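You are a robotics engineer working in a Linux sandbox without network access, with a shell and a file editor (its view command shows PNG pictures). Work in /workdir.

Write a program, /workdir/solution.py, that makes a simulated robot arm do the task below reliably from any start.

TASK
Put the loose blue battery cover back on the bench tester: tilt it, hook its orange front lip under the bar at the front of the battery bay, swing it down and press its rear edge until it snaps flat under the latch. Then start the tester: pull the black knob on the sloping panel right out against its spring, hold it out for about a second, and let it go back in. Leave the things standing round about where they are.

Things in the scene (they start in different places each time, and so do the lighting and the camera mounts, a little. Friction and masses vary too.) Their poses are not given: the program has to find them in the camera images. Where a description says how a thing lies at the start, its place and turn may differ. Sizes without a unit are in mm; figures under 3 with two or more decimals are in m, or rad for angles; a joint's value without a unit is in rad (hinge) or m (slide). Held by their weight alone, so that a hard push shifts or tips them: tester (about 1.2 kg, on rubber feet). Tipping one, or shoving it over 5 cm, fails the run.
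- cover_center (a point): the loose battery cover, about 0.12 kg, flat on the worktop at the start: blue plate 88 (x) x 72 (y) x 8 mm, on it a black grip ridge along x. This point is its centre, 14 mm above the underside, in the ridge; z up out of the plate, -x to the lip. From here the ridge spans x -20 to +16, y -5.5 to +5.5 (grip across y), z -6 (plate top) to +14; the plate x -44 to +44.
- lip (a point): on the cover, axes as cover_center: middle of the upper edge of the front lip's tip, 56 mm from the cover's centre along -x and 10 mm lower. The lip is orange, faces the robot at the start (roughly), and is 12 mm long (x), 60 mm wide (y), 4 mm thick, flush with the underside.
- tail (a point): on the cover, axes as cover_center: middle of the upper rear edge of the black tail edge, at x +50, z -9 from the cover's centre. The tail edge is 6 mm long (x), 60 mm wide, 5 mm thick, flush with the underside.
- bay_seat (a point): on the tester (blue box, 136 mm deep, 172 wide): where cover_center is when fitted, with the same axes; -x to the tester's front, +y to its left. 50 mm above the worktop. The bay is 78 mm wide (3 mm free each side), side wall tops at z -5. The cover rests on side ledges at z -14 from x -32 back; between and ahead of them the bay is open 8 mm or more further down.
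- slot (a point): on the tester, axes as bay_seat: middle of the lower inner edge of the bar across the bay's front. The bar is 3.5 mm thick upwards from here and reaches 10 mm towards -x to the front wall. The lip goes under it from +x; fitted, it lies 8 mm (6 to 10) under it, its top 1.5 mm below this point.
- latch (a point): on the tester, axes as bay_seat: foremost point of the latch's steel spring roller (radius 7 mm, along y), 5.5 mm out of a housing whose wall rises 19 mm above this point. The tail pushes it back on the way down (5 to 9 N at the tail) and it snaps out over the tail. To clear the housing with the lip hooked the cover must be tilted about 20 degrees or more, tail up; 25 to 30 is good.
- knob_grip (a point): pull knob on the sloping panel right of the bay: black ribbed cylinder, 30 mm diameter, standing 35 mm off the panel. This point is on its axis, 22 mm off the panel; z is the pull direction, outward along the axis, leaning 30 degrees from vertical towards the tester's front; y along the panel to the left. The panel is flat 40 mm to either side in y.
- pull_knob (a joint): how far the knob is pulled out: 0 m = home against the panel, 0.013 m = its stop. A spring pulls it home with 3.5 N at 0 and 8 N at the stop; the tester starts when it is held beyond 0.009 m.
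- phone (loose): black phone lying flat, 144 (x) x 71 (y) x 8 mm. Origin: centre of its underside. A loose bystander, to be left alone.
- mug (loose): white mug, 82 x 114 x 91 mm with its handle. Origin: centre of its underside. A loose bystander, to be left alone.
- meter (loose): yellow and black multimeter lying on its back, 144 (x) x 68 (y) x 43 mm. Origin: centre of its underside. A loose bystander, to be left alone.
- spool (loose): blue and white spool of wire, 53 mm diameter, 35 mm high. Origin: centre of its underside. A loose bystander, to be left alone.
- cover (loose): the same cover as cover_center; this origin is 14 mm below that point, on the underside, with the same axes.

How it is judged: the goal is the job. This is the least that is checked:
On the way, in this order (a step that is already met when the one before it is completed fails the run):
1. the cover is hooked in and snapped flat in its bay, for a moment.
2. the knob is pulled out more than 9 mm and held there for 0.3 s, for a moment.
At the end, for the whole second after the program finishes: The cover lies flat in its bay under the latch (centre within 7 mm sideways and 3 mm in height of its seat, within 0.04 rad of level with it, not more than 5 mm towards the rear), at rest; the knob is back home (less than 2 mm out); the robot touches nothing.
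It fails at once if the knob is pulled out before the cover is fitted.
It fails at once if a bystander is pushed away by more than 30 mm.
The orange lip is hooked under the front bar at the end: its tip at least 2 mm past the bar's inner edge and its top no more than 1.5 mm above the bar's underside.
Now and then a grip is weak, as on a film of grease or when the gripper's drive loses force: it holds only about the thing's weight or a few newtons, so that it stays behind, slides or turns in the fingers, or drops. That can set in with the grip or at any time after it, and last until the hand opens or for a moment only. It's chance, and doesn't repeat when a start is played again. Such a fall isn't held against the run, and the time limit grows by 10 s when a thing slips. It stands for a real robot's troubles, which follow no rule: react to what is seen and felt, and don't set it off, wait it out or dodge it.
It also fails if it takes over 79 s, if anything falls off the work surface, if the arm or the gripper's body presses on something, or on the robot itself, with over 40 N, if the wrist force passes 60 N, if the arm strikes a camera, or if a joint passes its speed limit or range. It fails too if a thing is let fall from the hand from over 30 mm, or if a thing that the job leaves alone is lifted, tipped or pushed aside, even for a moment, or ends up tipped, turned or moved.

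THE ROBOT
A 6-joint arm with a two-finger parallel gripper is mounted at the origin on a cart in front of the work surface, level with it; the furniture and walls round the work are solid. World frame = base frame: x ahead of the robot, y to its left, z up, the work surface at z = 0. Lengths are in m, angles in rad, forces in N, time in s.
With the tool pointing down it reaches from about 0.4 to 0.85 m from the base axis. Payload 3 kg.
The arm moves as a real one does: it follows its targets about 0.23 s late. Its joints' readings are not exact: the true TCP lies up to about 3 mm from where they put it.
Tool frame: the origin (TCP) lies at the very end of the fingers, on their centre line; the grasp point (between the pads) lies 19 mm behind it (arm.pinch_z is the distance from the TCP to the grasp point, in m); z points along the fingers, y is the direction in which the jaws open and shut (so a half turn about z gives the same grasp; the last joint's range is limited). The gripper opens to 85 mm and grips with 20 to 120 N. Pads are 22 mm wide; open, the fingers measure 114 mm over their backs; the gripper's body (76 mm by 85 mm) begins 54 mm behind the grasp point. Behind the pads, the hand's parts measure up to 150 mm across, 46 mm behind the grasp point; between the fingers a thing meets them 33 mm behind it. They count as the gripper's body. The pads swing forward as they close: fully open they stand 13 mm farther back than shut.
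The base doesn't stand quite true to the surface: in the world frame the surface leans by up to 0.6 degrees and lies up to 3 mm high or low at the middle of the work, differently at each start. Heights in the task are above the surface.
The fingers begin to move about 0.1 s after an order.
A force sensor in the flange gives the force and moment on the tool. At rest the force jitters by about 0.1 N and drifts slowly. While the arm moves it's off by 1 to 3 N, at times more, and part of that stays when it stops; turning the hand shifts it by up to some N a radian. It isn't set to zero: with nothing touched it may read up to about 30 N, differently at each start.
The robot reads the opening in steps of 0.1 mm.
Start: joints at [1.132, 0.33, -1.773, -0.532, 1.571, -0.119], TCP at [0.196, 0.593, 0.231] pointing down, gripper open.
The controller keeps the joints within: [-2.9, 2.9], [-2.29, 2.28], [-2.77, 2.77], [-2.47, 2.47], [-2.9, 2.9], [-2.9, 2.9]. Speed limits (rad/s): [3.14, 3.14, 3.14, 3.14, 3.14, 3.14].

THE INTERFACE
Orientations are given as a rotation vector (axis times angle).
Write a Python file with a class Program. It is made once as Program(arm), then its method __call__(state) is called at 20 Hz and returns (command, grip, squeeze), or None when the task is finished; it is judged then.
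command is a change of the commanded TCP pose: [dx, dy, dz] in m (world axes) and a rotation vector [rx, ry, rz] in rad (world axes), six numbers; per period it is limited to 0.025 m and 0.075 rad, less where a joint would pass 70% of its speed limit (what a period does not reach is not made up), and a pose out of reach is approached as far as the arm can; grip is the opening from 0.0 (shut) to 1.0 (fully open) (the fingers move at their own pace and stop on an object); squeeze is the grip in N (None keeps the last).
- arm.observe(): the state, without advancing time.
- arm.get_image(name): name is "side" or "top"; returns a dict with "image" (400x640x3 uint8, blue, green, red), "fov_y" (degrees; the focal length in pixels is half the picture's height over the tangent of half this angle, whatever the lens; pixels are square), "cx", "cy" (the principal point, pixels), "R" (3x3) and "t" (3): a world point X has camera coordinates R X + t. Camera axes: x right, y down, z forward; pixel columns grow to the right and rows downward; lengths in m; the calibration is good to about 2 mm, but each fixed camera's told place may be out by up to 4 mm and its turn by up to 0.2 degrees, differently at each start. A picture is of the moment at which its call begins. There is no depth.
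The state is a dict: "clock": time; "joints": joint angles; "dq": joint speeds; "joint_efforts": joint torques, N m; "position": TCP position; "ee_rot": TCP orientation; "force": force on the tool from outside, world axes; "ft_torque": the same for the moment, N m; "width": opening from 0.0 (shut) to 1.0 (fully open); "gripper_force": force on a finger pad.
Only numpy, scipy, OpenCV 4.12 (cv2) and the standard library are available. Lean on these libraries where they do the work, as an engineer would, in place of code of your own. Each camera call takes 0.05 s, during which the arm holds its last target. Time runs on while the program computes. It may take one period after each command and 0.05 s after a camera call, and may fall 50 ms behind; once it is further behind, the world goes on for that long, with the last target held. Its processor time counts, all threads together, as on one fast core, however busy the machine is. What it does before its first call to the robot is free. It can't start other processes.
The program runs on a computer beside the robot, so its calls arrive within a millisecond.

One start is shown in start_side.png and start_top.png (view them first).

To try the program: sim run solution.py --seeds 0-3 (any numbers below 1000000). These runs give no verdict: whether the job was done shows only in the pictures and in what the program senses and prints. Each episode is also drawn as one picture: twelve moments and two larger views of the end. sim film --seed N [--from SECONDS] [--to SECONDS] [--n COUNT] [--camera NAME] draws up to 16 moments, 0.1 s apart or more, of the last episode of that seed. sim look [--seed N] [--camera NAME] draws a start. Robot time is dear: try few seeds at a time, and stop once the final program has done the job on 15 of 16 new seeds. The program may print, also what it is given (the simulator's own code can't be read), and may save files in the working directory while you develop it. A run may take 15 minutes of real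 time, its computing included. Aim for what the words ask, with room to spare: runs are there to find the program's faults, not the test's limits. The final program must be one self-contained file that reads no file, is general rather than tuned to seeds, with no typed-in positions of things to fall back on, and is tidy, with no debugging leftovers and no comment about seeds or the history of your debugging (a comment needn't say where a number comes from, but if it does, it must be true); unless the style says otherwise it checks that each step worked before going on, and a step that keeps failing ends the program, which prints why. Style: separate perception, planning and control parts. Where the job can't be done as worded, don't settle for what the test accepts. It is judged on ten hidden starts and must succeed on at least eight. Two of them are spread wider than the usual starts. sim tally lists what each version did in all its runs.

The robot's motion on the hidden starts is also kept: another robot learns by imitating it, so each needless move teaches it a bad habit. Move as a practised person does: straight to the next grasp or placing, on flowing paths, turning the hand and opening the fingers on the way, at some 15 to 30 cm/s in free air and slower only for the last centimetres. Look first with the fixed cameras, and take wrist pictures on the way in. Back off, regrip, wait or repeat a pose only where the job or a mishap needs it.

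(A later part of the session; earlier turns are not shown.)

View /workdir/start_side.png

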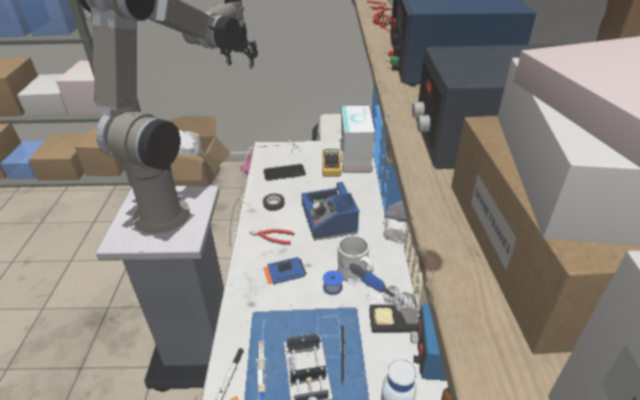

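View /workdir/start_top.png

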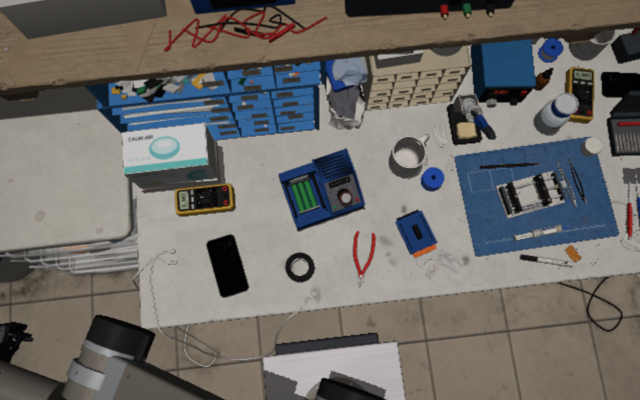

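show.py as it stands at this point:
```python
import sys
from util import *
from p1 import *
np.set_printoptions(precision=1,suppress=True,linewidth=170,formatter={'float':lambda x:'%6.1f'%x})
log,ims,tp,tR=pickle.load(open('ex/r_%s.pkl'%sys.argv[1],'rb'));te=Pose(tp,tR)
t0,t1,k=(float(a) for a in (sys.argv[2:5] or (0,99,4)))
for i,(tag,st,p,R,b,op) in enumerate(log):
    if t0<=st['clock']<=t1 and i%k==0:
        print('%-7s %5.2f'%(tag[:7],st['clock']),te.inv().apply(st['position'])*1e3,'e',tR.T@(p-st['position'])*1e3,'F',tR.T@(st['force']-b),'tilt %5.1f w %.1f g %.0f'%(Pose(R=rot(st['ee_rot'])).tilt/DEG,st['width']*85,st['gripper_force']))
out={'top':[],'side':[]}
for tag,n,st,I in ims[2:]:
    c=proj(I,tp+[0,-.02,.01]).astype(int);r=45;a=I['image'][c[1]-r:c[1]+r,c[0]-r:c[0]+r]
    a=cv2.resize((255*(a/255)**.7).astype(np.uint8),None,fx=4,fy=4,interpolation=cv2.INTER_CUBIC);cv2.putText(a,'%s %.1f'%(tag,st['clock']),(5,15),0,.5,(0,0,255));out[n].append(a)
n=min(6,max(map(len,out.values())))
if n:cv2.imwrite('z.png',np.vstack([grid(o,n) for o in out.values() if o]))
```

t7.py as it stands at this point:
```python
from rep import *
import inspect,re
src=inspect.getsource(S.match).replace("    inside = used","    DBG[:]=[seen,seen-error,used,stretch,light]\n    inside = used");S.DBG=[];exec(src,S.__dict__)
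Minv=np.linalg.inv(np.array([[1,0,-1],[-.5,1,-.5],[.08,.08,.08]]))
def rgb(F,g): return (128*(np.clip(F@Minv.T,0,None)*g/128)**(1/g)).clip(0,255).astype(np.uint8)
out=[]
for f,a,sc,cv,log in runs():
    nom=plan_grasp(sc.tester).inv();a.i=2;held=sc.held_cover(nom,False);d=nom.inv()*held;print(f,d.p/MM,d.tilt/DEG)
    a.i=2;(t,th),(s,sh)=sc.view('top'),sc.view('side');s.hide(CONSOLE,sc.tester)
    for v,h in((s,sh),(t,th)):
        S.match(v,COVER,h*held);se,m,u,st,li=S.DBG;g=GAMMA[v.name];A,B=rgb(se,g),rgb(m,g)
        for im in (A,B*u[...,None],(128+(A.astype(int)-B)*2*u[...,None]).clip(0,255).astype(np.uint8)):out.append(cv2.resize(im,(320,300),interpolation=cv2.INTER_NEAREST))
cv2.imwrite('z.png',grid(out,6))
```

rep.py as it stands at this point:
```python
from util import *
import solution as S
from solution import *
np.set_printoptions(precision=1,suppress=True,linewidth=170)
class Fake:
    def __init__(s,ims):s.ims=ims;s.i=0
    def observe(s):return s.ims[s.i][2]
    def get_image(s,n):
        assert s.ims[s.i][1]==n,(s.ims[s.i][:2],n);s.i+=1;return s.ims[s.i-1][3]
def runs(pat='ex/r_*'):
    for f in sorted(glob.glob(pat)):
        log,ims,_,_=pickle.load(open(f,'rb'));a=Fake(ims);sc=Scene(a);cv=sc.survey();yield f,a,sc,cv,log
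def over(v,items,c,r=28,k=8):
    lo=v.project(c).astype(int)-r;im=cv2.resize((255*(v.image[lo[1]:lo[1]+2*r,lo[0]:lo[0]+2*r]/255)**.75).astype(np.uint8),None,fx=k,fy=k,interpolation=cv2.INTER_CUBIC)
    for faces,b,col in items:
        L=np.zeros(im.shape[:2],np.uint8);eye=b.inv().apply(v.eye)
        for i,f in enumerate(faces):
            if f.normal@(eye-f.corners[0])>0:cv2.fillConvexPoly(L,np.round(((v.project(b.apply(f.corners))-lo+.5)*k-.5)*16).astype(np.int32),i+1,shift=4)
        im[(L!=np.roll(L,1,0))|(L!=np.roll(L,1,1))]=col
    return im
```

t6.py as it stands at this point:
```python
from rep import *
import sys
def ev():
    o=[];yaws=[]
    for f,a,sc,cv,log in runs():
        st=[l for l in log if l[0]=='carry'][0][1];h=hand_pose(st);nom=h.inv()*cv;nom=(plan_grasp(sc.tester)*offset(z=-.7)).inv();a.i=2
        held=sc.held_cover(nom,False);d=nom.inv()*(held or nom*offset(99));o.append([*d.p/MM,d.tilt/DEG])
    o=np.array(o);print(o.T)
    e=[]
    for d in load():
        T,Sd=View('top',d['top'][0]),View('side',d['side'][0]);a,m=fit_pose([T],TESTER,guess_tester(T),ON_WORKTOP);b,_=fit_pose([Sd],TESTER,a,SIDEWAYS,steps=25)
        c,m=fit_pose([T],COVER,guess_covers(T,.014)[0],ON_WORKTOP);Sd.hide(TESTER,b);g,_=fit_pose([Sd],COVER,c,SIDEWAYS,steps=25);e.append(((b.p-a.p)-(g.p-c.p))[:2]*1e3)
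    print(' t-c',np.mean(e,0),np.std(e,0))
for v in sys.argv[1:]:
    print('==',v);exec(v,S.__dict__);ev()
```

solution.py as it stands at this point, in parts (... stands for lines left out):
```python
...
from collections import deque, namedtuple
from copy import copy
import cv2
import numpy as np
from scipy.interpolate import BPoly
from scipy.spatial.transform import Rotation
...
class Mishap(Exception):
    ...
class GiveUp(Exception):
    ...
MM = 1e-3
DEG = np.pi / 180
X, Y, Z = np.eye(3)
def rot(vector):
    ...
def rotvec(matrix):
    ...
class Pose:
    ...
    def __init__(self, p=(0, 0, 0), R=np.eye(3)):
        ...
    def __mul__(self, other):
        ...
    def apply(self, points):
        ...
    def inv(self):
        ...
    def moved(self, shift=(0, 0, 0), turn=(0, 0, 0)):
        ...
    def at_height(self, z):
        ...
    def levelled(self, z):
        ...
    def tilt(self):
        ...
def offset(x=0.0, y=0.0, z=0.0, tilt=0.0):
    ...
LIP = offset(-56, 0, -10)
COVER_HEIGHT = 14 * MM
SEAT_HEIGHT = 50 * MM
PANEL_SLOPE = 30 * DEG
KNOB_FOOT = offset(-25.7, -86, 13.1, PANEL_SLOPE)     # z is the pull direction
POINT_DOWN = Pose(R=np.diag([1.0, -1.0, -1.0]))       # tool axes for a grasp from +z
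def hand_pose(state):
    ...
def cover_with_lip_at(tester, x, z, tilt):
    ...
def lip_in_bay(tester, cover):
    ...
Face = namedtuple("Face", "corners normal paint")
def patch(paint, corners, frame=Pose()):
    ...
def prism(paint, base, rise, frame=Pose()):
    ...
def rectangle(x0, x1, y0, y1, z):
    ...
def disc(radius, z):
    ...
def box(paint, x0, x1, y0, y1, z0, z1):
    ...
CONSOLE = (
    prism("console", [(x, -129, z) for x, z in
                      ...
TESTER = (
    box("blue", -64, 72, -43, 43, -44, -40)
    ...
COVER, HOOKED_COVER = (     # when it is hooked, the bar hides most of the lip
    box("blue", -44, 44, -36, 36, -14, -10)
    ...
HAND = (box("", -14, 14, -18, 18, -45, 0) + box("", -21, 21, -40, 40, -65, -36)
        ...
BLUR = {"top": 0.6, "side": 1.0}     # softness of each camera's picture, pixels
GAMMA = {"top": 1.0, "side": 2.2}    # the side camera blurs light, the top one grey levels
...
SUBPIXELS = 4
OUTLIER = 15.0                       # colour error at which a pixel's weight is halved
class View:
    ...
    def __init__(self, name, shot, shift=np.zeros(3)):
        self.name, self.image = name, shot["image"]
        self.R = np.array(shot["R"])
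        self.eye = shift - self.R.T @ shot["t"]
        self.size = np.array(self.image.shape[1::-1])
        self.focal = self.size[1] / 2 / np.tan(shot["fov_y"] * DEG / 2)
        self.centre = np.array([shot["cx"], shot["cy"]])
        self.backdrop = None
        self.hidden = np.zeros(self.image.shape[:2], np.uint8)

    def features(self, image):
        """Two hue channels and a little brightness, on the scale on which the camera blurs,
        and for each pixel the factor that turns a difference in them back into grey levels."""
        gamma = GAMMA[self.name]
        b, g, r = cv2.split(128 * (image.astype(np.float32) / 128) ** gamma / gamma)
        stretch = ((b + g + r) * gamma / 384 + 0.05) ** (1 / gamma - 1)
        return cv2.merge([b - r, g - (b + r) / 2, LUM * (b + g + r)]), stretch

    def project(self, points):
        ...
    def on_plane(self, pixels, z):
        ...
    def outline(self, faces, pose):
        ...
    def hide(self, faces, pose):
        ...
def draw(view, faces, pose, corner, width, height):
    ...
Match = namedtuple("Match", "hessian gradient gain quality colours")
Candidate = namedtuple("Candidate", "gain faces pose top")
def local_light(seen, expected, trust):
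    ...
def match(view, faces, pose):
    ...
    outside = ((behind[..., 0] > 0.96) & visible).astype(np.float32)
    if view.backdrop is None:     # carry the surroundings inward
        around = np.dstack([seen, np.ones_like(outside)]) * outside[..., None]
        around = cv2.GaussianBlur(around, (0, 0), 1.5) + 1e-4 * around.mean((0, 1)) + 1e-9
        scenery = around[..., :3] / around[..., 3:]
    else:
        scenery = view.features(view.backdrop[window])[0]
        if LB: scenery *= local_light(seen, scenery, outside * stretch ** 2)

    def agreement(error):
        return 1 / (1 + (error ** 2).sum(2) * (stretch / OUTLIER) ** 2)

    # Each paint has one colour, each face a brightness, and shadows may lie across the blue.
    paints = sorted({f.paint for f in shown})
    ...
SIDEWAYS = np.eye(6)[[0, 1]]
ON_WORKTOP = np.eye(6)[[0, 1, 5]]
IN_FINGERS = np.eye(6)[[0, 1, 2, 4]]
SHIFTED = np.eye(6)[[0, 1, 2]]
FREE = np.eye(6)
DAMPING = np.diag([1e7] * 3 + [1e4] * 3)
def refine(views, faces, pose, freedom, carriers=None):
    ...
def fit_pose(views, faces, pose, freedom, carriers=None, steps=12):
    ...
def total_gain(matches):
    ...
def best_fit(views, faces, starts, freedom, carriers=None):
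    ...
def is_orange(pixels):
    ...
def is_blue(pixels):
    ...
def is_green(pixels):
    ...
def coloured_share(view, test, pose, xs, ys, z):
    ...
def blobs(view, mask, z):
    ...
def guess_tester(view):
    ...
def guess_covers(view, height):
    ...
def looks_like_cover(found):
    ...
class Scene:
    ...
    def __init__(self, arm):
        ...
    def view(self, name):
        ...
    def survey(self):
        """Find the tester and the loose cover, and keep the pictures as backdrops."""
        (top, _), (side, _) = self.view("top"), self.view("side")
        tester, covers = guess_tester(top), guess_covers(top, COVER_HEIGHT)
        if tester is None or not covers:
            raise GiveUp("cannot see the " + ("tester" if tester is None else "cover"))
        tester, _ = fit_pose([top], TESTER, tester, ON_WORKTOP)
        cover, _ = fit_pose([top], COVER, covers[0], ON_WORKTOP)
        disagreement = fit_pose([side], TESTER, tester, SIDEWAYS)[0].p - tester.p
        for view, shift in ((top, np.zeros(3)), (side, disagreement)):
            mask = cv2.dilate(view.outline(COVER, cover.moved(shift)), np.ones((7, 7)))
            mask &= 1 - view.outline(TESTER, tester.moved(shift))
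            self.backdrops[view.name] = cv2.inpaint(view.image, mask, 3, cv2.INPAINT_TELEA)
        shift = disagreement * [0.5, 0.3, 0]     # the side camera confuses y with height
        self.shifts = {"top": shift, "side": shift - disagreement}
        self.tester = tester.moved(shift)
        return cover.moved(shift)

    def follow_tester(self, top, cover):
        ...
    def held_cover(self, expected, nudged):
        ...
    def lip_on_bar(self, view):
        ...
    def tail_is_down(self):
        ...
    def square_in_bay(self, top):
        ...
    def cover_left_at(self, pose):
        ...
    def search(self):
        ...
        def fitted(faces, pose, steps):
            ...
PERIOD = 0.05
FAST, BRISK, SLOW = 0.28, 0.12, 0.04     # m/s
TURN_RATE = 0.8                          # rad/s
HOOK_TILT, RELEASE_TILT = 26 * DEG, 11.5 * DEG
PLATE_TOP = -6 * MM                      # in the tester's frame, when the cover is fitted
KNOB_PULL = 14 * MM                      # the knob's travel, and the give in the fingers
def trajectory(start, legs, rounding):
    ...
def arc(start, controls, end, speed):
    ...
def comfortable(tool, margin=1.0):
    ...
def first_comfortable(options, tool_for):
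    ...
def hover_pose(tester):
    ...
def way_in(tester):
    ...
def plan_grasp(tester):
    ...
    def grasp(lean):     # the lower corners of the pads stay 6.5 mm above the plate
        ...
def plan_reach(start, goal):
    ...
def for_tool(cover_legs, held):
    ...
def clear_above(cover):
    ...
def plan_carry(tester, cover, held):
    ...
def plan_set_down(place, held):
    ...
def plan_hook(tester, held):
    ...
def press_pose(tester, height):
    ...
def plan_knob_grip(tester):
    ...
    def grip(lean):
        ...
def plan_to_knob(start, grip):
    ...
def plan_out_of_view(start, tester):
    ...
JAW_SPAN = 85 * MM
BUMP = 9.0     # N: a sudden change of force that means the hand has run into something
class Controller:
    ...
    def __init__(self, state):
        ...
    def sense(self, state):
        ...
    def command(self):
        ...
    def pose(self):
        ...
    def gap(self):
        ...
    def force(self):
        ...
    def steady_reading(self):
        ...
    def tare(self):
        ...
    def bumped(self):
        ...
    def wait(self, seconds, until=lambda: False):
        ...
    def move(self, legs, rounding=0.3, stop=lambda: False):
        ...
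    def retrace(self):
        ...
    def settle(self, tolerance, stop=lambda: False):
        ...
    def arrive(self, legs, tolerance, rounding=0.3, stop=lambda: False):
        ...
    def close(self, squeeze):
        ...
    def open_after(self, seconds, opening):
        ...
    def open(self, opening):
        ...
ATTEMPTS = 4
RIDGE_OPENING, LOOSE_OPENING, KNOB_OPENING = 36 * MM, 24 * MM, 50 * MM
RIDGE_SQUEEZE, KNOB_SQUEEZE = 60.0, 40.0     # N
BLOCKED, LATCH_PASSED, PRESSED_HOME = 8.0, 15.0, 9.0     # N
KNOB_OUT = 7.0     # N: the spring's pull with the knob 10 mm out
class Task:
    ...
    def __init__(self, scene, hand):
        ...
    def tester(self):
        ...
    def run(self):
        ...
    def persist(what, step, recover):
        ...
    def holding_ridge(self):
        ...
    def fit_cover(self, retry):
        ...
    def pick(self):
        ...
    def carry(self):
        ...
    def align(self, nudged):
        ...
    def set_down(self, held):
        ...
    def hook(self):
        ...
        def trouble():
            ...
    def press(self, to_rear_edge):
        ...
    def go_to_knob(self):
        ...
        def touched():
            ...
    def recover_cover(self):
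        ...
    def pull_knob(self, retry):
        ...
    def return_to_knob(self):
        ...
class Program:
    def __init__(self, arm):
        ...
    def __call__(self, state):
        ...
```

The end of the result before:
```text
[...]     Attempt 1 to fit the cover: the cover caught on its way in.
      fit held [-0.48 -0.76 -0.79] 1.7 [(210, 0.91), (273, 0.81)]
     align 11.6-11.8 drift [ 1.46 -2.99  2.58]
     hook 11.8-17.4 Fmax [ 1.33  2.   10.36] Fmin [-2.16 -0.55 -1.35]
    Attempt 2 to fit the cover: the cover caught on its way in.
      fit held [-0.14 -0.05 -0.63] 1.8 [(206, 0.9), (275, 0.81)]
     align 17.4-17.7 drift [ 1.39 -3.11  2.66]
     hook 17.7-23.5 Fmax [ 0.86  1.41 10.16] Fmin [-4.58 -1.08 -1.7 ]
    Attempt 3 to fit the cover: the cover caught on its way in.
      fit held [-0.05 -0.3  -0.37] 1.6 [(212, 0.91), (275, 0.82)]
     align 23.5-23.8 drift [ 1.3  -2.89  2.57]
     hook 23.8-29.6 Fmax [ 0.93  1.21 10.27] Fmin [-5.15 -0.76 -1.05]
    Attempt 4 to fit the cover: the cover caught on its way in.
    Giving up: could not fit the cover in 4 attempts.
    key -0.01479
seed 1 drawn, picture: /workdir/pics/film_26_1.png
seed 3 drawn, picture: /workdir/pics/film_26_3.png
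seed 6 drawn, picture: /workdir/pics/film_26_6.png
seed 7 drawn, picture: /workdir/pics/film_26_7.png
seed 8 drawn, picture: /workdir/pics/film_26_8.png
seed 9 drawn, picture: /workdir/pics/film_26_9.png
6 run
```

```bash
cd /workdir; python3 show.py 0.00783 8 10.8 2; echo; python3 show.py -0.01259 7.3 9.7 2; echo;  python3 show.py 0.04315 7.3 9.7 2;python3 show.py 0.04315 14.5 17.6 2; sed -i 's/hand.held_cover//' t7.py; python3 t7.py
```

View /workdir/z.png

```text
hook     8.05 [   8.9    0.5   62.9] e [  -4.5   -4.7  -23.5] F [  -0.3    1.1   -0.1] tilt  23.1 w 9.0 g 61
hook     8.15 [   6.8    0.8   52.9] e [  -3.3   -4.9  -17.5] F [   0.7    0.2    0.5] tilt  23.0 w 9.0 g 61
hook     8.25 [   4.8    1.1   44.7] e [  -2.1   -5.3  -13.3] F [  -0.5    0.7    0.1] tilt  22.9 w 9.0 g 61
hook     8.35 [   3.0    1.1   38.5] e [  -1.1   -5.3  -11.0] F [  -0.5    0.2    0.2] tilt  22.8 w 9.0 g 61
hook     8.45 [   2.4   -0.3   34.2] e [  -1.5   -3.8  -10.4] F [   0.8    0.5   -0.2] tilt  22.9 w 9.0 g 61
hook     8.55 [   2.0   -1.8   30.4] e [  -2.6   -2.3   -9.0] F [   0.2    0.6    0.9] tilt  23.0 w 9.0 g 61
hook     8.65 [   1.3   -2.8   26.8] e [  -4.2   -1.3   -6.4] F [   0.3    0.1    0.1] tilt  23.1 w 9.0 g 61
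hook     8.75 [   0.2   -3.5   24.1] e [  -5.5   -0.7   -4.4] F [   0.7    0.6    0.3] tilt  23.1 w 9.0 g 61
hook     8.85 [  -0.5   -4.4   22.9] e [  -7.3    0.2   -3.7] F [   0.4    0.5    0.7] tilt  23.3 w 9.0 g 61
hook     8.95 [  -1.3   -5.2   22.4] e [  -8.5    1.1   -4.0] F [   0.4    0.5   -0.1] tilt  23.5 w 9.0 g 61
hook     9.05 [  -4.3   -4.9   21.2] e [  -6.1    0.8   -3.6] F [   1.3    0.2    0.1] tilt  23.4 w 9.0 g 61
hook     9.15 [  -6.8   -4.3   20.1] e [  -2.9    0.2   -3.7] F [   0.8   -0.5    0.9] tilt  23.1 w 9.0 g 61
hook     9.25 [  -8.3   -3.7   18.2] e [  -0.6   -0.5   -3.0] F [   0.9    1.0    0.1] tilt  22.5 w 9.0 g 61
hook     9.35 [ -10.4   -5.4   15.8] e [   2.3    1.2   -1.7] F [   0.1   -0.8    0.7] tilt  21.1 w 9.0 g 61
hook     9.45 [ -12.4   -5.2   13.4] e [   5.0    1.1   -0.5] F [   0.5    0.1    0.5] tilt  19.3 w 9.0 g 61
hook     9.55 [ -12.1   -5.4   11.9] e [   5.5    1.2   -0.2] F [   1.0    0.8    0.8] tilt  17.5 w 9.0 g 61
hook     9.65 [ -11.5   -5.5   10.6] e [   5.7    1.3   -0.0] F [   0.9   -0.2    1.0] tilt  15.8 w 9.0 g 61
hook     9.75 [ -10.8   -5.5    9.2] e [   5.6    1.3    0.3] F [  -0.1    0.6    2.1] tilt  14.0 w 9.0 g 61
hook     9.85 [  -9.9   -5.5    8.1] e [   5.1    1.3    0.9] F [  -0.3    0.7    4.0] tilt  12.2 w 9.0 g 62
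hook     9.95 [  -9.1   -5.5    7.2] e [   4.4    1.3    1.8] F [  -0.5    1.1    6.1] tilt  10.7 w 9.0 g 62
hook    10.05 [  -8.7   -5.5    6.7] e [   0.1    0.0    0.1] F [   0.3    1.6    8.2] tilt   9.6 w 9.0 g 62
hook    10.15 [  -8.6   -5.4    6.4] e [   1.0    0.3    1.1] F [   1.7    0.4    9.8] tilt   9.1 w 9.0 g 62
hook    10.25 [  -8.6   -5.4    6.4] e [   2.4    1.0    3.2] F [   0.7    0.3    9.2] tilt   9.1 w 9.0 g 62
hook    10.35 [  -7.3   -6.0    8.2] e [   0.3    1.8    4.2] F [   0.7   -0.5    1.1] tilt   9.4 w 9.0 g 61
hook    10.45 [  -5.9   -5.8   10.2] e [  -2.9    1.6    5.1] F [   1.3    0.2    1.4] tilt  10.4 w 9.0 g 61
hook    10.55 [  -5.5   -4.5   11.8] e [  -3.4    0.3    6.1] F [   0.8   -0.2   -0.3] tilt  12.7 w 9.0 g 61
hook    10.65 [  -5.8   -4.4   13.7] e [  -0.3    0.3    5.9] F [   0.8    0.3   -0.1] tilt  16.0 w 9.0 g 61
hook    10.75 [  -6.0   -4.4   16.1] e [   3.6    0.2    4.9] F [   0.2    0.1   -0.6] tilt  19.2 w 9.0 g 61

hook     7.36 [   1.3   -3.1   41.7] e [  -1.6   -0.4  -12.7] F [   0.5   -0.3    0.8] tilt  23.0 w 9.2 g 61
hook     7.46 [  -0.3   -3.0   36.0] e [  -0.9   -0.5  -11.0] F [   0.2   -0.4   -0.2] tilt  22.9 w 9.2 g 61
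hook     7.56 [  -1.6   -2.9   31.2] e [  -0.6   -0.6   -9.5] F [   1.0   -0.8   -0.5] tilt  22.9 w 9.2 g 61
hook     7.66 [  -2.0   -3.0   27.5] e [  -2.1   -0.5   -7.6] F [   0.9    0.3    0.6] tilt  23.0 w 9.2 g 61
hook     7.76 [  -2.5   -3.1   24.4] e [  -4.1   -0.4   -5.2] F [   1.2   -0.4   -0.5] tilt  23.0 w 9.2 g 61
hook     7.86 [  -3.1   -3.2   22.4] e [  -5.9   -0.2   -3.9] F [   0.7    0.6   -0.4] tilt  23.2 w 9.2 g 61
hook     7.96 [  -3.1   -3.6   22.1] e [  -8.2    0.1   -4.1] F [   0.5    0.0    0.2] tilt  23.4 w 9.2 g 61
hook     8.06 [  -4.9   -3.7   21.3] e [  -7.9    0.2   -4.1] F [   0.5   -0.2   -0.6] tilt  23.5 w 9.2 g 61
hook     8.16 [  -8.0   -3.5   19.9] e [  -4.8    0.1   -3.8] F [   0.2   -0.2   -0.1] tilt  23.3 w 9.2 g 61
hook     8.26 [ -10.3   -3.2   18.5] e [  -1.7   -0.3   -3.5] F [   1.3    0.0   -1.1] tilt  23.0 w 9.2 g 61
hook     8.36 [ -12.0   -2.9   15.5] e [   0.8   -0.6   -1.7] F [   0.5   -0.4    0.0] tilt  21.8 w 9.2 g 61
hook     8.46 [ -13.7   -3.0   13.1] e [   3.3   -0.5   -0.3] F [  -0.1   -0.3   -0.2] tilt  20.1 w 9.2 g 61
hook     8.56 [ -14.8   -4.2   10.8] e [   5.2    0.7    0.8] F [   0.8    0.5    0.2] tilt  18.2 w 9.2 g 61
hook     8.66 [ -14.2   -5.6    9.5] e [   5.4    2.2    0.9] F [  -0.4    0.4    1.5] tilt  16.4 w 9.2 g 61
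hook     8.76 [ -13.3   -5.9    8.5] e [   5.2    2.5    0.9] F [  -1.4    1.2    4.9] tilt  14.5 w 9.2 g 62
hook     8.86 [ -12.4   -5.8    7.4] e [   0.1    0.0    0.1] F [  -3.2    1.1    7.4] tilt  12.7 w 9.2 g 62
hook     8.96 [ -11.7   -5.7    6.5] e [   0.5    0.6    1.7] F [  -2.4    3.8   10.8] tilt  11.1 w 9.2 g 63
hook     9.06 [ -11.7   -5.7    6.4] e [   2.0    1.8    3.6] F [  -2.4    4.2   11.2] tilt  10.9 w 9.2 g 63
hook     9.16 [ -11.8   -5.7    6.3] e [   1.5    2.2    6.2] F [  -1.3    4.2   12.1] tilt  10.9 w 9.2 g 63
hook     9.26 [ -11.6   -5.8    6.7] e [  -0.1    2.3    8.5] F [  -5.1    1.4    2.0] tilt  11.0 w 9.2 g 62
hook     9.36 [  -8.1   -6.3   11.7] e [  -2.9    2.9    5.8] F [   0.9    3.9   -1.9] tilt  13.1 w 9.2 g 61
hook     9.46 [  -7.8   -5.4   14.1] e [  -0.1    2.0    4.8] F [   0.0   -0.5   -1.3] tilt  16.1 w 9.2 g 61
hook     9.56 [  -7.4   -3.5   16.2] e [   3.1    0.1    4.2] F [   0.7   -0.8   -0.8] tilt  18.8 w 9.2 g 61
hook     9.66 [  -6.1   -2.6   18.2] e [   4.1   -0.8    5.1] F [   1.0   -0.2   -1.2] tilt  20.5 w 9.2 g 61

hook     7.30 [   2.3   -0.4   39.1] e [  -1.3    0.9  -10.9] F [   0.2   -0.3   -0.6] tilt  19.0 w 9.0 g 62
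hook     7.40 [   1.9   -0.4   35.0] e [  -1.8    0.8  -10.3] F [  -0.7   -0.7    0.9] tilt  19.1 w 9.0 g 62
hook     7.50 [   1.5   -0.3   31.3] e [  -3.2    0.8   -8.6] F [   0.4    0.1    1.4] tilt  19.2 w 9.0 g 62
hook     7.60 [   0.8   -0.1   27.8] e [  -4.8    0.6   -6.0] F [   0.3    0.1    0.6] tilt  19.3 w 9.0 g 62
hook     7.70 [   0.4   -0.0   25.8] e [  -6.9    0.5   -4.7] F [  -0.3    0.1    0.1] tilt  19.4 w 9.0 g 62
hook     7.80 [   0.3    0.0   25.2] e [  -9.1    0.4   -4.6] F [   0.6   -0.4    1.1] tilt  19.6 w 9.0 g 62
hook     7.90 [  -2.6    0.8   23.7] e [  -8.0   -0.4   -3.8] F [   0.4   -0.5   -0.3] tilt  19.5 w 9.0 g 62
hook     8.00 [  -5.6    1.6   22.4] e [  -5.1   -1.2   -3.5] F [   0.1   -0.2   -0.0] tilt  19.4 w 9.0 g 62
hook     8.10 [  -7.8    2.2   21.3] e [  -2.2   -1.8   -3.5] F [  -0.8   -0.4    0.7] tilt  19.2 w 9.0 g 62
hook     8.20 [ -10.0    2.0   18.3] e [   0.8   -1.5   -1.7] F [   0.1   -0.6    0.2] tilt  18.1 w 9.0 g 62
hook     8.30 [ -13.0    1.3   15.3] e [   4.6   -0.8    0.2] F [  -0.4    0.2    0.2] tilt  16.5 w 9.0 g 62
hook     8.40 [ -13.2    0.3   13.6] e [   5.7    0.1    0.7] F [   0.6   -0.1    0.4] tilt  14.8 w 9.0 g 62
hook     8.50 [ -12.6    0.1   12.3] e [   5.8    0.4    0.9] F [  -0.3    0.0    0.1] tilt  13.1 w 9.0 g 62
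hook     8.60 [ -11.8    0.0   11.0] e [   5.9    0.4    1.0] F [  -0.4   -0.3    1.5] tilt  11.4 w 9.0 g 62
hook     8.70 [ -11.1   -0.0    9.7] e [   5.8    0.5    1.3] F [   0.2   -0.0    0.9] tilt   9.6 w 9.0 g 62
hook     8.80 [ -10.3   -0.0    8.5] e [   5.4    0.5    2.2] F [  -0.0    0.3    1.2] tilt   7.9 w 9.0 g 62
hook     8.90 [  -9.7   -0.1    7.5] e [   4.8    0.5    3.2] F [  -3.1    0.9    3.1] tilt   6.3 w 9.0 g 62
hook     9.00 [  -9.6   -0.1    6.8] e [   4.7    0.5    3.9] F [  -3.3   -0.9    2.6] tilt   5.3 w 9.0 g 62
hook     9.10 [  -8.8    0.0    7.1] e [   3.9    0.4    3.5] F [  -4.0   -1.1    0.9] tilt   4.8 w 9.0 g 62
hook     9.20 [  -7.2    0.2    8.6] e [   2.3    0.3    2.1] F [  -4.6   -0.5    1.8] tilt   4.7 w 9.0 g 62
hook     9.30 [  -6.1    0.4    9.8] e [   1.2    0.1    0.9] F [  -4.5    0.5    3.0] tilt   4.7 w 9.0 g 62
hook     9.40 [  -5.5    0.5   10.5] e [   0.6   -0.1    0.2] F [  -4.1   -0.1    2.1] tilt   4.8 w 9.0 g 62
press    9.50 [  -4.8    0.6   11.1] e [   0.3   -0.1   -0.4] F [  -0.9    0.6    1.8] tilt   4.8 w 22.3 g 0
press    9.65 [  -4.7    0.7   11.2] e [   4.6   -0.2    0.1] F [  -0.8    0.7    1.4] tilt   4.8 w 24.0 g 0
go_to_k 14.55 [ -36.8  -82.0   34.6] e [   4.8   -3.5  -13.2] F [  -0.7    0.3   -1.0] tilt  23.8 w 50.0 g 0
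go_to_k 14.65 [ -34.6  -82.8   29.4] e [   2.7   -2.8   -8.3] F [   0.0   -0.2   -1.2] tilt  24.0 w 50.0 g 0
pull_kn 14.80 [ -32.7  -83.9   24.3] e [   0.8   -1.7   -3.3] F [   0.1   -0.2   -1.4] tilt  24.0 w 50.0 g 0
pull_kn 14.90 [ -32.2  -84.7   22.9] e [   0.3   -0.9   -1.8] F [  -0.4    0.3   -1.6] tilt  24.0 w 50.0 g 0
pull_kn 15.00 [ -32.0  -85.1   22.2] e [   0.1   -0.5   -1.1] F [  -0.2   -0.4    0.6] tilt  24.1 w 50.0 g 0
pull_kn 15.10 [ -31.9  -85.3   21.9] e [  -0.0   -0.3   -0.8] F [   0.2   -0.6    0.5] tilt  24.1 w 44.1 g 0
pull_kn 15.20 [ -31.8  -85.3   21.8] e [  -0.1   -0.3   -0.7] F [  -2.1    7.7    6.0] tilt  24.1 w 29.4 g 7
pull_kn 15.30 [ -31.7  -85.2   22.0] e [  -0.6   -0.3   -0.2] F [  -4.9    0.9    4.7] tilt  24.1 w 28.5 g 40
pull_kn 15.40 [ -31.7  -85.2   22.0] e [  -1.8   -0.3    1.8] F [  -5.0    1.2    4.5] tilt  24.1 w 28.5 g 40
pull_kn 15.50 [ -31.7  -85.2   22.0] e [  -3.0   -0.3    3.9] F [  -5.1    1.1    4.7] tilt  24.1 w 28.5 g 40
pull_kn 15.60 [ -31.7  -85.3   22.0] e [  -4.3   -0.2    6.1] F [  -2.7    3.0    2.0] tilt  24.1 w 28.5 g 39
pull_kn 15.70 [ -32.2  -85.8   23.9] e [  -5.0    0.3    6.3] F [   0.4    1.0   -6.0] tilt  24.2 w 28.5 g 40
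pull_kn 15.80 [ -33.7  -85.9   27.0] e [  -4.7    0.3    5.3] F [   0.9    1.2   -6.3] tilt  24.3 w 28.5 g 40
pull_kn 15.90 [ -35.4  -85.8   29.1] e [  -3.5    0.3    4.0] F [   2.5    0.4   -7.4] tilt  24.2 w 28.5 g 40
pull_kn 16.00 [ -36.8  -85.9   31.3] e [  -2.0    0.3    1.9] F [   2.6    0.3   -8.4] tilt  24.1 w 28.5 g 40
pull_kn 16.10 [ -37.8  -85.7   32.6] e [  -1.1    0.2    0.5] F [   1.8   -0.5   -8.5] tilt  24.1 w 28.5 g 40
pull_kn 16.20 [ -38.3  -85.7   33.3] e [  -0.6    0.1   -0.1] F [   1.8   -1.1   -9.0] tilt  24.1 w 28.5 g 40
pull_kn 16.30 [ -38.5  -85.6   33.6] e [  -0.4    0.0   -0.4] F [   1.3   -1.2   -8.8] tilt  24.1 w 28.5 g 40
pull_kn 16.40 [ -38.6  -85.6   33.7] e [  -0.3   -0.0   -0.5] F [   1.5   -1.2   -8.6] tilt  24.1 w 28.5 g 40
pull_kn 16.50 [ -38.7  -85.5   33.7] e [  -0.2   -0.1   -0.6] F [   1.6   -1.0   -8.6] tilt  24.1 w 28.5 g 40
pull_kn 16.60 [ -38.7  -85.5   33.8] e [  -0.2   -0.1   -0.6] F [   1.6   -1.0   -8.5] tilt  24.1 w 28.5 g 40
pull_kn 16.70 [ -38.7  -85.5   33.7] e [  -0.2   -0.1   -0.6] F [   1.8   -1.3   -8.5] tilt  24.1 w 28.5 g 40
pull_kn 16.80 [ -38.7  -85.5   33.8] e [  -0.2   -0.1   -0.6] F [   1.6   -1.1   -8.2] tilt  24.1 w 28.5 g 40
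pull_kn 16.90 [ -38.7  -85.4   33.8] e [  -0.2   -0.1   -0.6] F [   1.4   -1.3   -8.6] tilt  24.1 w 28.5 g 40
pull_kn 17.00 [ -38.7  -85.4   33.8] e [  -0.2   -0.1   -0.6] F [   1.4   -1.2   -8.3] tilt  24.1 w 28.5 g 40
pull_kn 17.10 [ -38.7  -85.4   33.8] e [  -0.2   -0.1   -0.6] F [   1.6   -1.5   -8.4] tilt  24.1 w 28.5 g 40
pull_kn 17.20 [ -38.7  -85.4   33.7] e [  -0.2   -0.1   -0.6] F [   1.7   -1.2   -8.6] tilt  24.1 w 28.5 g 40
pull_kn 17.30 [ -38.5  -85.2   34.0] e [  -0.3   -0.4   -0.8] F [   0.7   -0.7    0.2] tilt  24.1 w 34.4 g 0
pull_kn 17.40 [ -38.4  -85.2   34.2] e [  -0.4   -0.4   -1.0] F [   0.5   -0.4   -0.2] tilt  24.2 w 48.8 g 0
pull_kn 17.50 [ -38.4  -85.2   34.2] e [  -0.6   -0.4   -0.8] F [   0.4   -0.8   -0.1] tilt  24.2 w 50.0 g 0
pull_kn 17.60 [ -38.4  -85.2   34.3] e [  -2.4   -0.4    3.2] F [   0.3   -0.7   -0.5] tilt  24.2 w 50.0 g 0
ex/r_-0.00978.pkl [-4.6  3.4 -1. ] 3.827686214365497e-18
ex/r_-0.01259.pkl [ 1.1  3.4 -0.8] 3.827686214365497e-18
ex/r_-0.01479.pkl [-2.   3.6 -0.9] -3.85140644995254e-16
ex/r_0.00783.pkl [-1.8  4.2 -0.5] 3.827686214365497e-18
ex/r_0.01422.pkl [ 0.1 -2.4 -1.5] 4.750601523222124
ex/r_0.04315.pkl [-1.7 -0.5 -2. ] 3.803074058798706
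```

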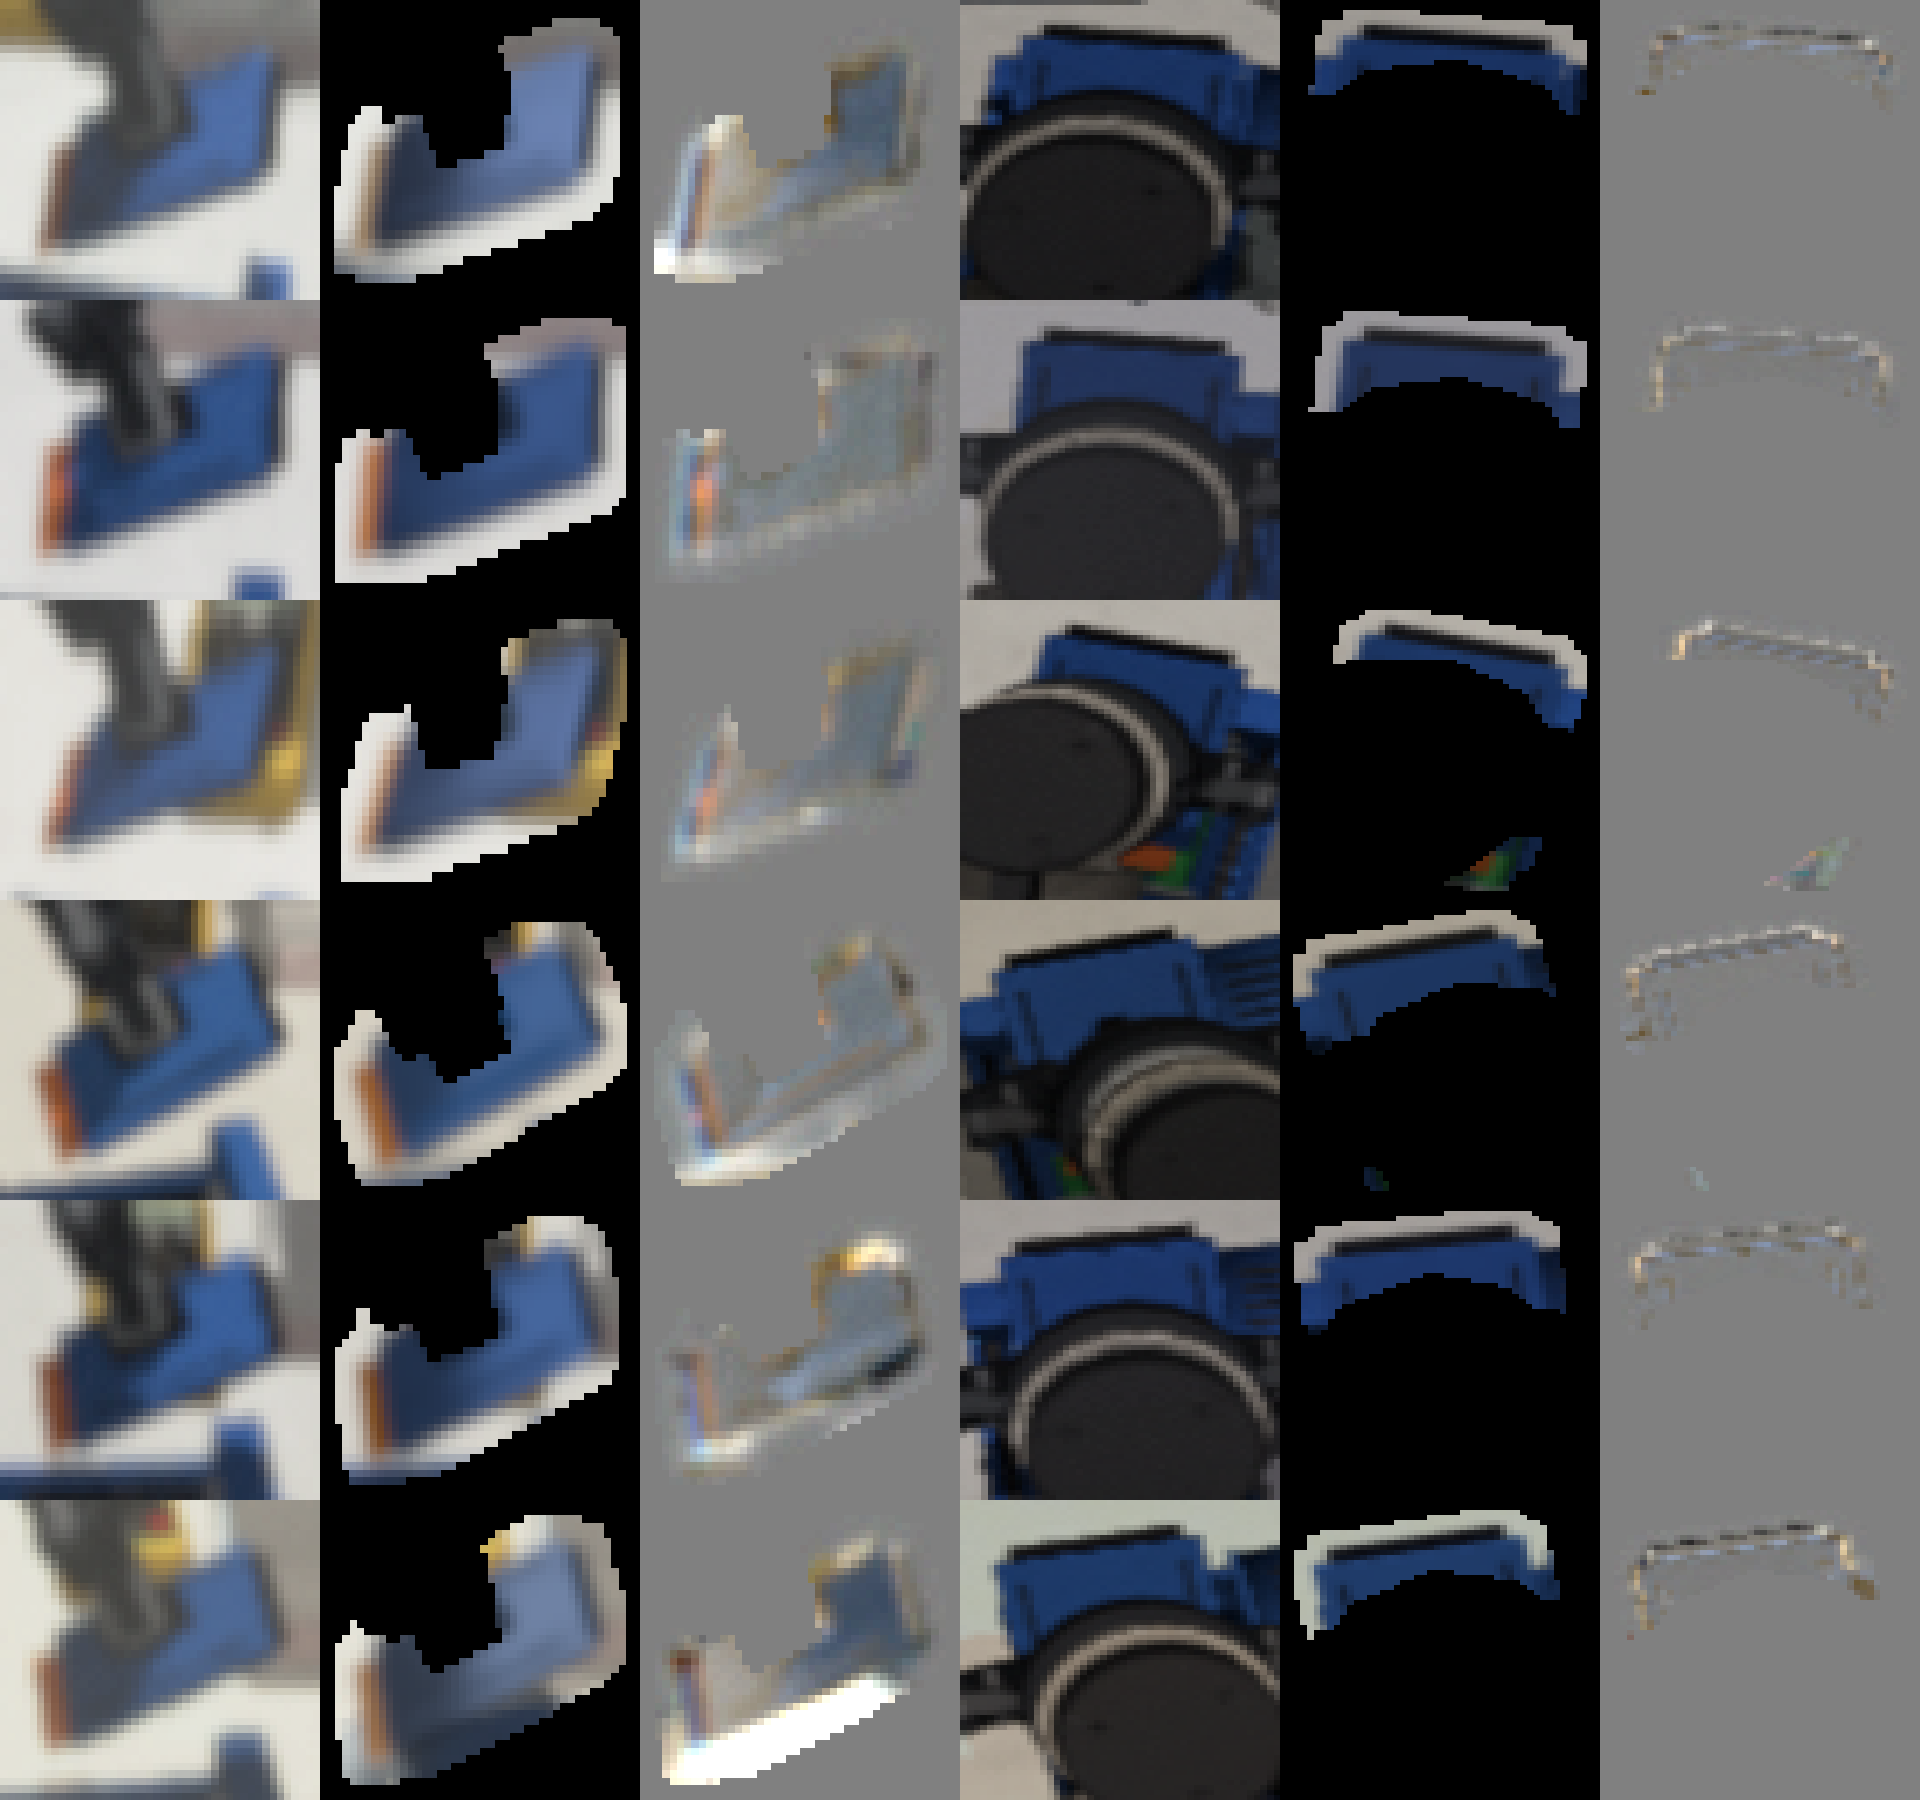

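```bash
cd /workdir; python3 - <<'E'
s=open('p1.py').read()
s=s.replace('''        b, g, r = cv2.split(128 * (image.astype(np.float32) / 128) ** gamma / gamma)
        stretch = ((b + g + r) * gamma / 384 + 0.05) ** (1 / gamma - 1)
''','''        level = (image.astype(np.float32) / 128) ** gamma
        stretch = (level.mean(2) + SF) ** (1 / gamma - 1)
        b, g, r = cv2.split((level - HZ * self.black ** gamma) * 128 / gamma)
''')
s=s.replace("        self.backdrop = None\n","        self.black = float(np.percentile(self.image[::8, ::8].min(2), 0.5)) / 128\n        self.backdrop = None\n")
s=s.replace("LF=1;","SF=.05;HZ=1;LF=1;")
s=s.replace("if LB: scenery *= local_light(seen, scenery, outside * stretch ** 2)","if LB: scenery *= local_light(seen, scenery, outside * stretch ** 2 if LB==1 else outside*used)")
open('p1.py','w').write(s)
s=open('p2.py').read()
s=s.replace('''            self.backdrops[view.name] = cv2.inpaint(view.image, mask, 3, cv2.INPAINT_TELEA)
''','''            worktop = np.median(view.image[cv2.dilate(mask, np.ones((9, 9))) > mask], axis=0)
            self.backdrops[view.name] = np.where(mask[..., None], worktop, view.image)
''')
open('p2.py','w').write(s)
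E
cat p1.py p2.py > solution.py
cat > t6.py <<'E'
from rep import *
import sys
def ev():
    o=[]
    for f,a,sc,cv,log in runs():
        nom=(plan_grasp(sc.tester)*offset(z=-1.2)).inv();a.i=2
        (t,th),(s,sh)=sc.view('top'),sc.view('side')
        held,m=fit_pose([t,s],COVER,nom,IN_FINGERS,[th,sh],steps=20);d=nom.inv()*held
        h2,_=fit_pose([t,s],COVER,Pose(held.p,nom.R),SHIFTED,[th,sh],steps=20)
        o.append([*d.p/MM,d.tilt/DEG,(nom.inv()*h2).p[2]/MM,m[1].quality*10])
    o=np.array(o);print(np.c_[o.T,o.mean(0),o.std(0)])
for v in sys.argv[1:]:
    print('==',v);exec(v,S.__dict__);ev()
E
export OMP_NUM_THREADS=1; python3 t6.py "0" "LB=2" "LB=0" "LB=2;SF=.3" "SF=.05;LUM=.15" "LUM=.08;BLUR['side']=.85" "BLUR['side']=1.15" "BLUR['side']=1;LF=0" "LF=1;GAMMA['side']=1.5"
```

```text
== 0
[[-4.8  0.7 -2.  -1.8  0.3 -0.7 -1.4  1.8]
 [ 3.3  3.3  3.6  4.2 -2.4 -0.4  1.9  2.4]
 [-1.2 -0.4 -1.   0.  -1.  -0.3 -0.6  0.4]
 [ 2.7  2.5  1.4  0.5  5.6  2.5  2.5  1.6]
 [-0.8 -0.4 -0.7  0.1 -2.1 -0.  -0.6  0.7]
 [ 7.8  8.4  8.3  7.9  7.5  8.3  8.   0.3]]
== LB=2
[[-4.8  0.7 -2.1 -1.6  0.3 -0.8 -1.4  1.8]
 [ 3.3  3.4  3.6  4.2 -2.4 -0.4  1.9  2.4]
 [-1.2 -0.5 -1.   0.  -0.9 -0.3 -0.7  0.4]
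 [ 2.8  2.4  1.5  0.4  5.7  2.7  2.6  1.6]
 [-0.8 -0.4 -0.6  0.2 -2.1 -0.1 -0.6  0.7]
 [ 7.8  8.4  8.2  8.   7.5  8.3  8.   0.3]]
== LB=0
[[-4.8  0.7 -2.3 -1.8  0.2 -0.8 -1.5  1.8]
 [ 3.3  3.3  3.2  4.2 -2.4 -0.5  1.9  2.4]
 [-1.3 -0.3 -1.   0.  -1.  -0.4 -0.6  0.5]
 [ 2.8  2.7  1.3  0.5  6.   2.4  2.6  1.7]
 [-0.9 -0.3 -0.6  0.2 -2.3 -0.1 -0.7  0.8]
 [ 7.9  8.4  8.2  7.9  7.5  8.2  8.   0.3]]
== LB=2;SF=.3
[[-4.7  0.8 -2.1 -1.8  0.1 -0.8 -1.4  1.8]
 [ 3.4  3.4  3.5  4.2 -2.3 -0.4  2.   2.4]
 [-1.3 -0.5 -1.  -0.  -2.  -0.7 -0.9  0.6]
 [ 2.7  2.1  1.4  0.4  4.6  1.9  2.2  1.3]
 [-1.  -0.6 -0.6  0.2 -2.4 -0.2 -0.8  0.8]
 [ 8.4  8.8  8.6  8.5  8.2  8.6  8.5  0.2]]
== SF=.05;LUM=.15
[[-4.3  1.  -1.9 -1.6  0.6 -0.6 -1.1  1.8]
 [ 3.3  3.4  3.4  4.1 -2.5 -0.3  1.9  2.4]
 [-0.1 -0.1 -0.2  0.6 -0.5  0.4  0.   0.4]
 [ 2.   1.7  1.2  0.3  3.8  1.5  1.7  1.1]
 [-0.   0.2  0.   0.6 -1.   0.5  0.   0.5]
 [ 7.3  8.1  8.   7.8  7.2  7.8  7.7  0.3]]
== LUM=.08;BLUR['side']=.85
[[-4.7  0.8 -2.1 -1.8  0.2 -0.7 -1.4  1.8]
 [ 3.4  3.4  3.6  4.2 -2.4 -0.4  2.   2.5]
 [-1.  -0.4 -1.  -0.  -1.3 -0.1 -0.6  0.5]
 [ 2.8  2.3  1.4  0.5  5.4  2.   2.4  1.5]
 [-0.7 -0.4 -0.6  0.1 -2.  -0.  -0.6  0.7]
 [ 7.8  8.3  8.2  7.9  7.4  8.2  8.   0.3]]
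== BLUR['side']=1.15
[[-4.8  0.7 -2.1 -1.7  0.3 -0.8 -1.4  1.8]
 [ 3.4  3.3  3.5  4.2 -2.4 -0.6  1.9  2.5]
 [-1.3 -0.4 -0.9  0.1 -0.4 -0.1 -0.5  0.5]
 [ 2.9  2.5  1.5  0.4  6.1  3.1  2.8  1.8]
 [-1.1 -0.4 -0.5  0.2 -2.3  0.1 -0.7  0.9]
 [ 7.9  8.5  8.3  7.9  7.4  8.2  8.   0.3]]
== BLUR['side']=1;LF=0
[[-4.   1.1 -1.4 -1.2  0.6  0.  -0.8  1.7]
 [ 3.6  3.4  3.7  4.2 -2.4 -0.5  2.   2.5]
 [-0.9 -0.2 -0.7  0.3 -2.6  0.1 -0.7  1. ]
 [ 2.4  1.6  0.8  0.8  3.8  0.   1.6  1.2]
 [-0.5 -0.1 -0.4  0.6 -1.7  0.1 -0.3  0.7]
 [ 4.4  6.1  6.3  5.7  4.1  4.9  5.3  0.9]]
== LF=1;GAMMA['side']=1.5
[[-4.5  0.9 -2.  -1.2  0.5 -0.7 -1.2  1.8]
 [ 3.4  3.4  3.6  4.3 -2.1 -0.3  2.1  2.4]
 [-0.8 -0.4 -1.   0.4 -2.3 -0.9 -0.8  0.8]
 [ 3.6  3.   1.8  1.5  5.4  2.4  2.9  1.3]
 [-0.3 -0.5 -0.2  0.7 -2.4 -0.6 -0.5  0.9]
 [ 8.   8.2  8.3  8.1  7.9  8.1  8.1  0.1]]
```

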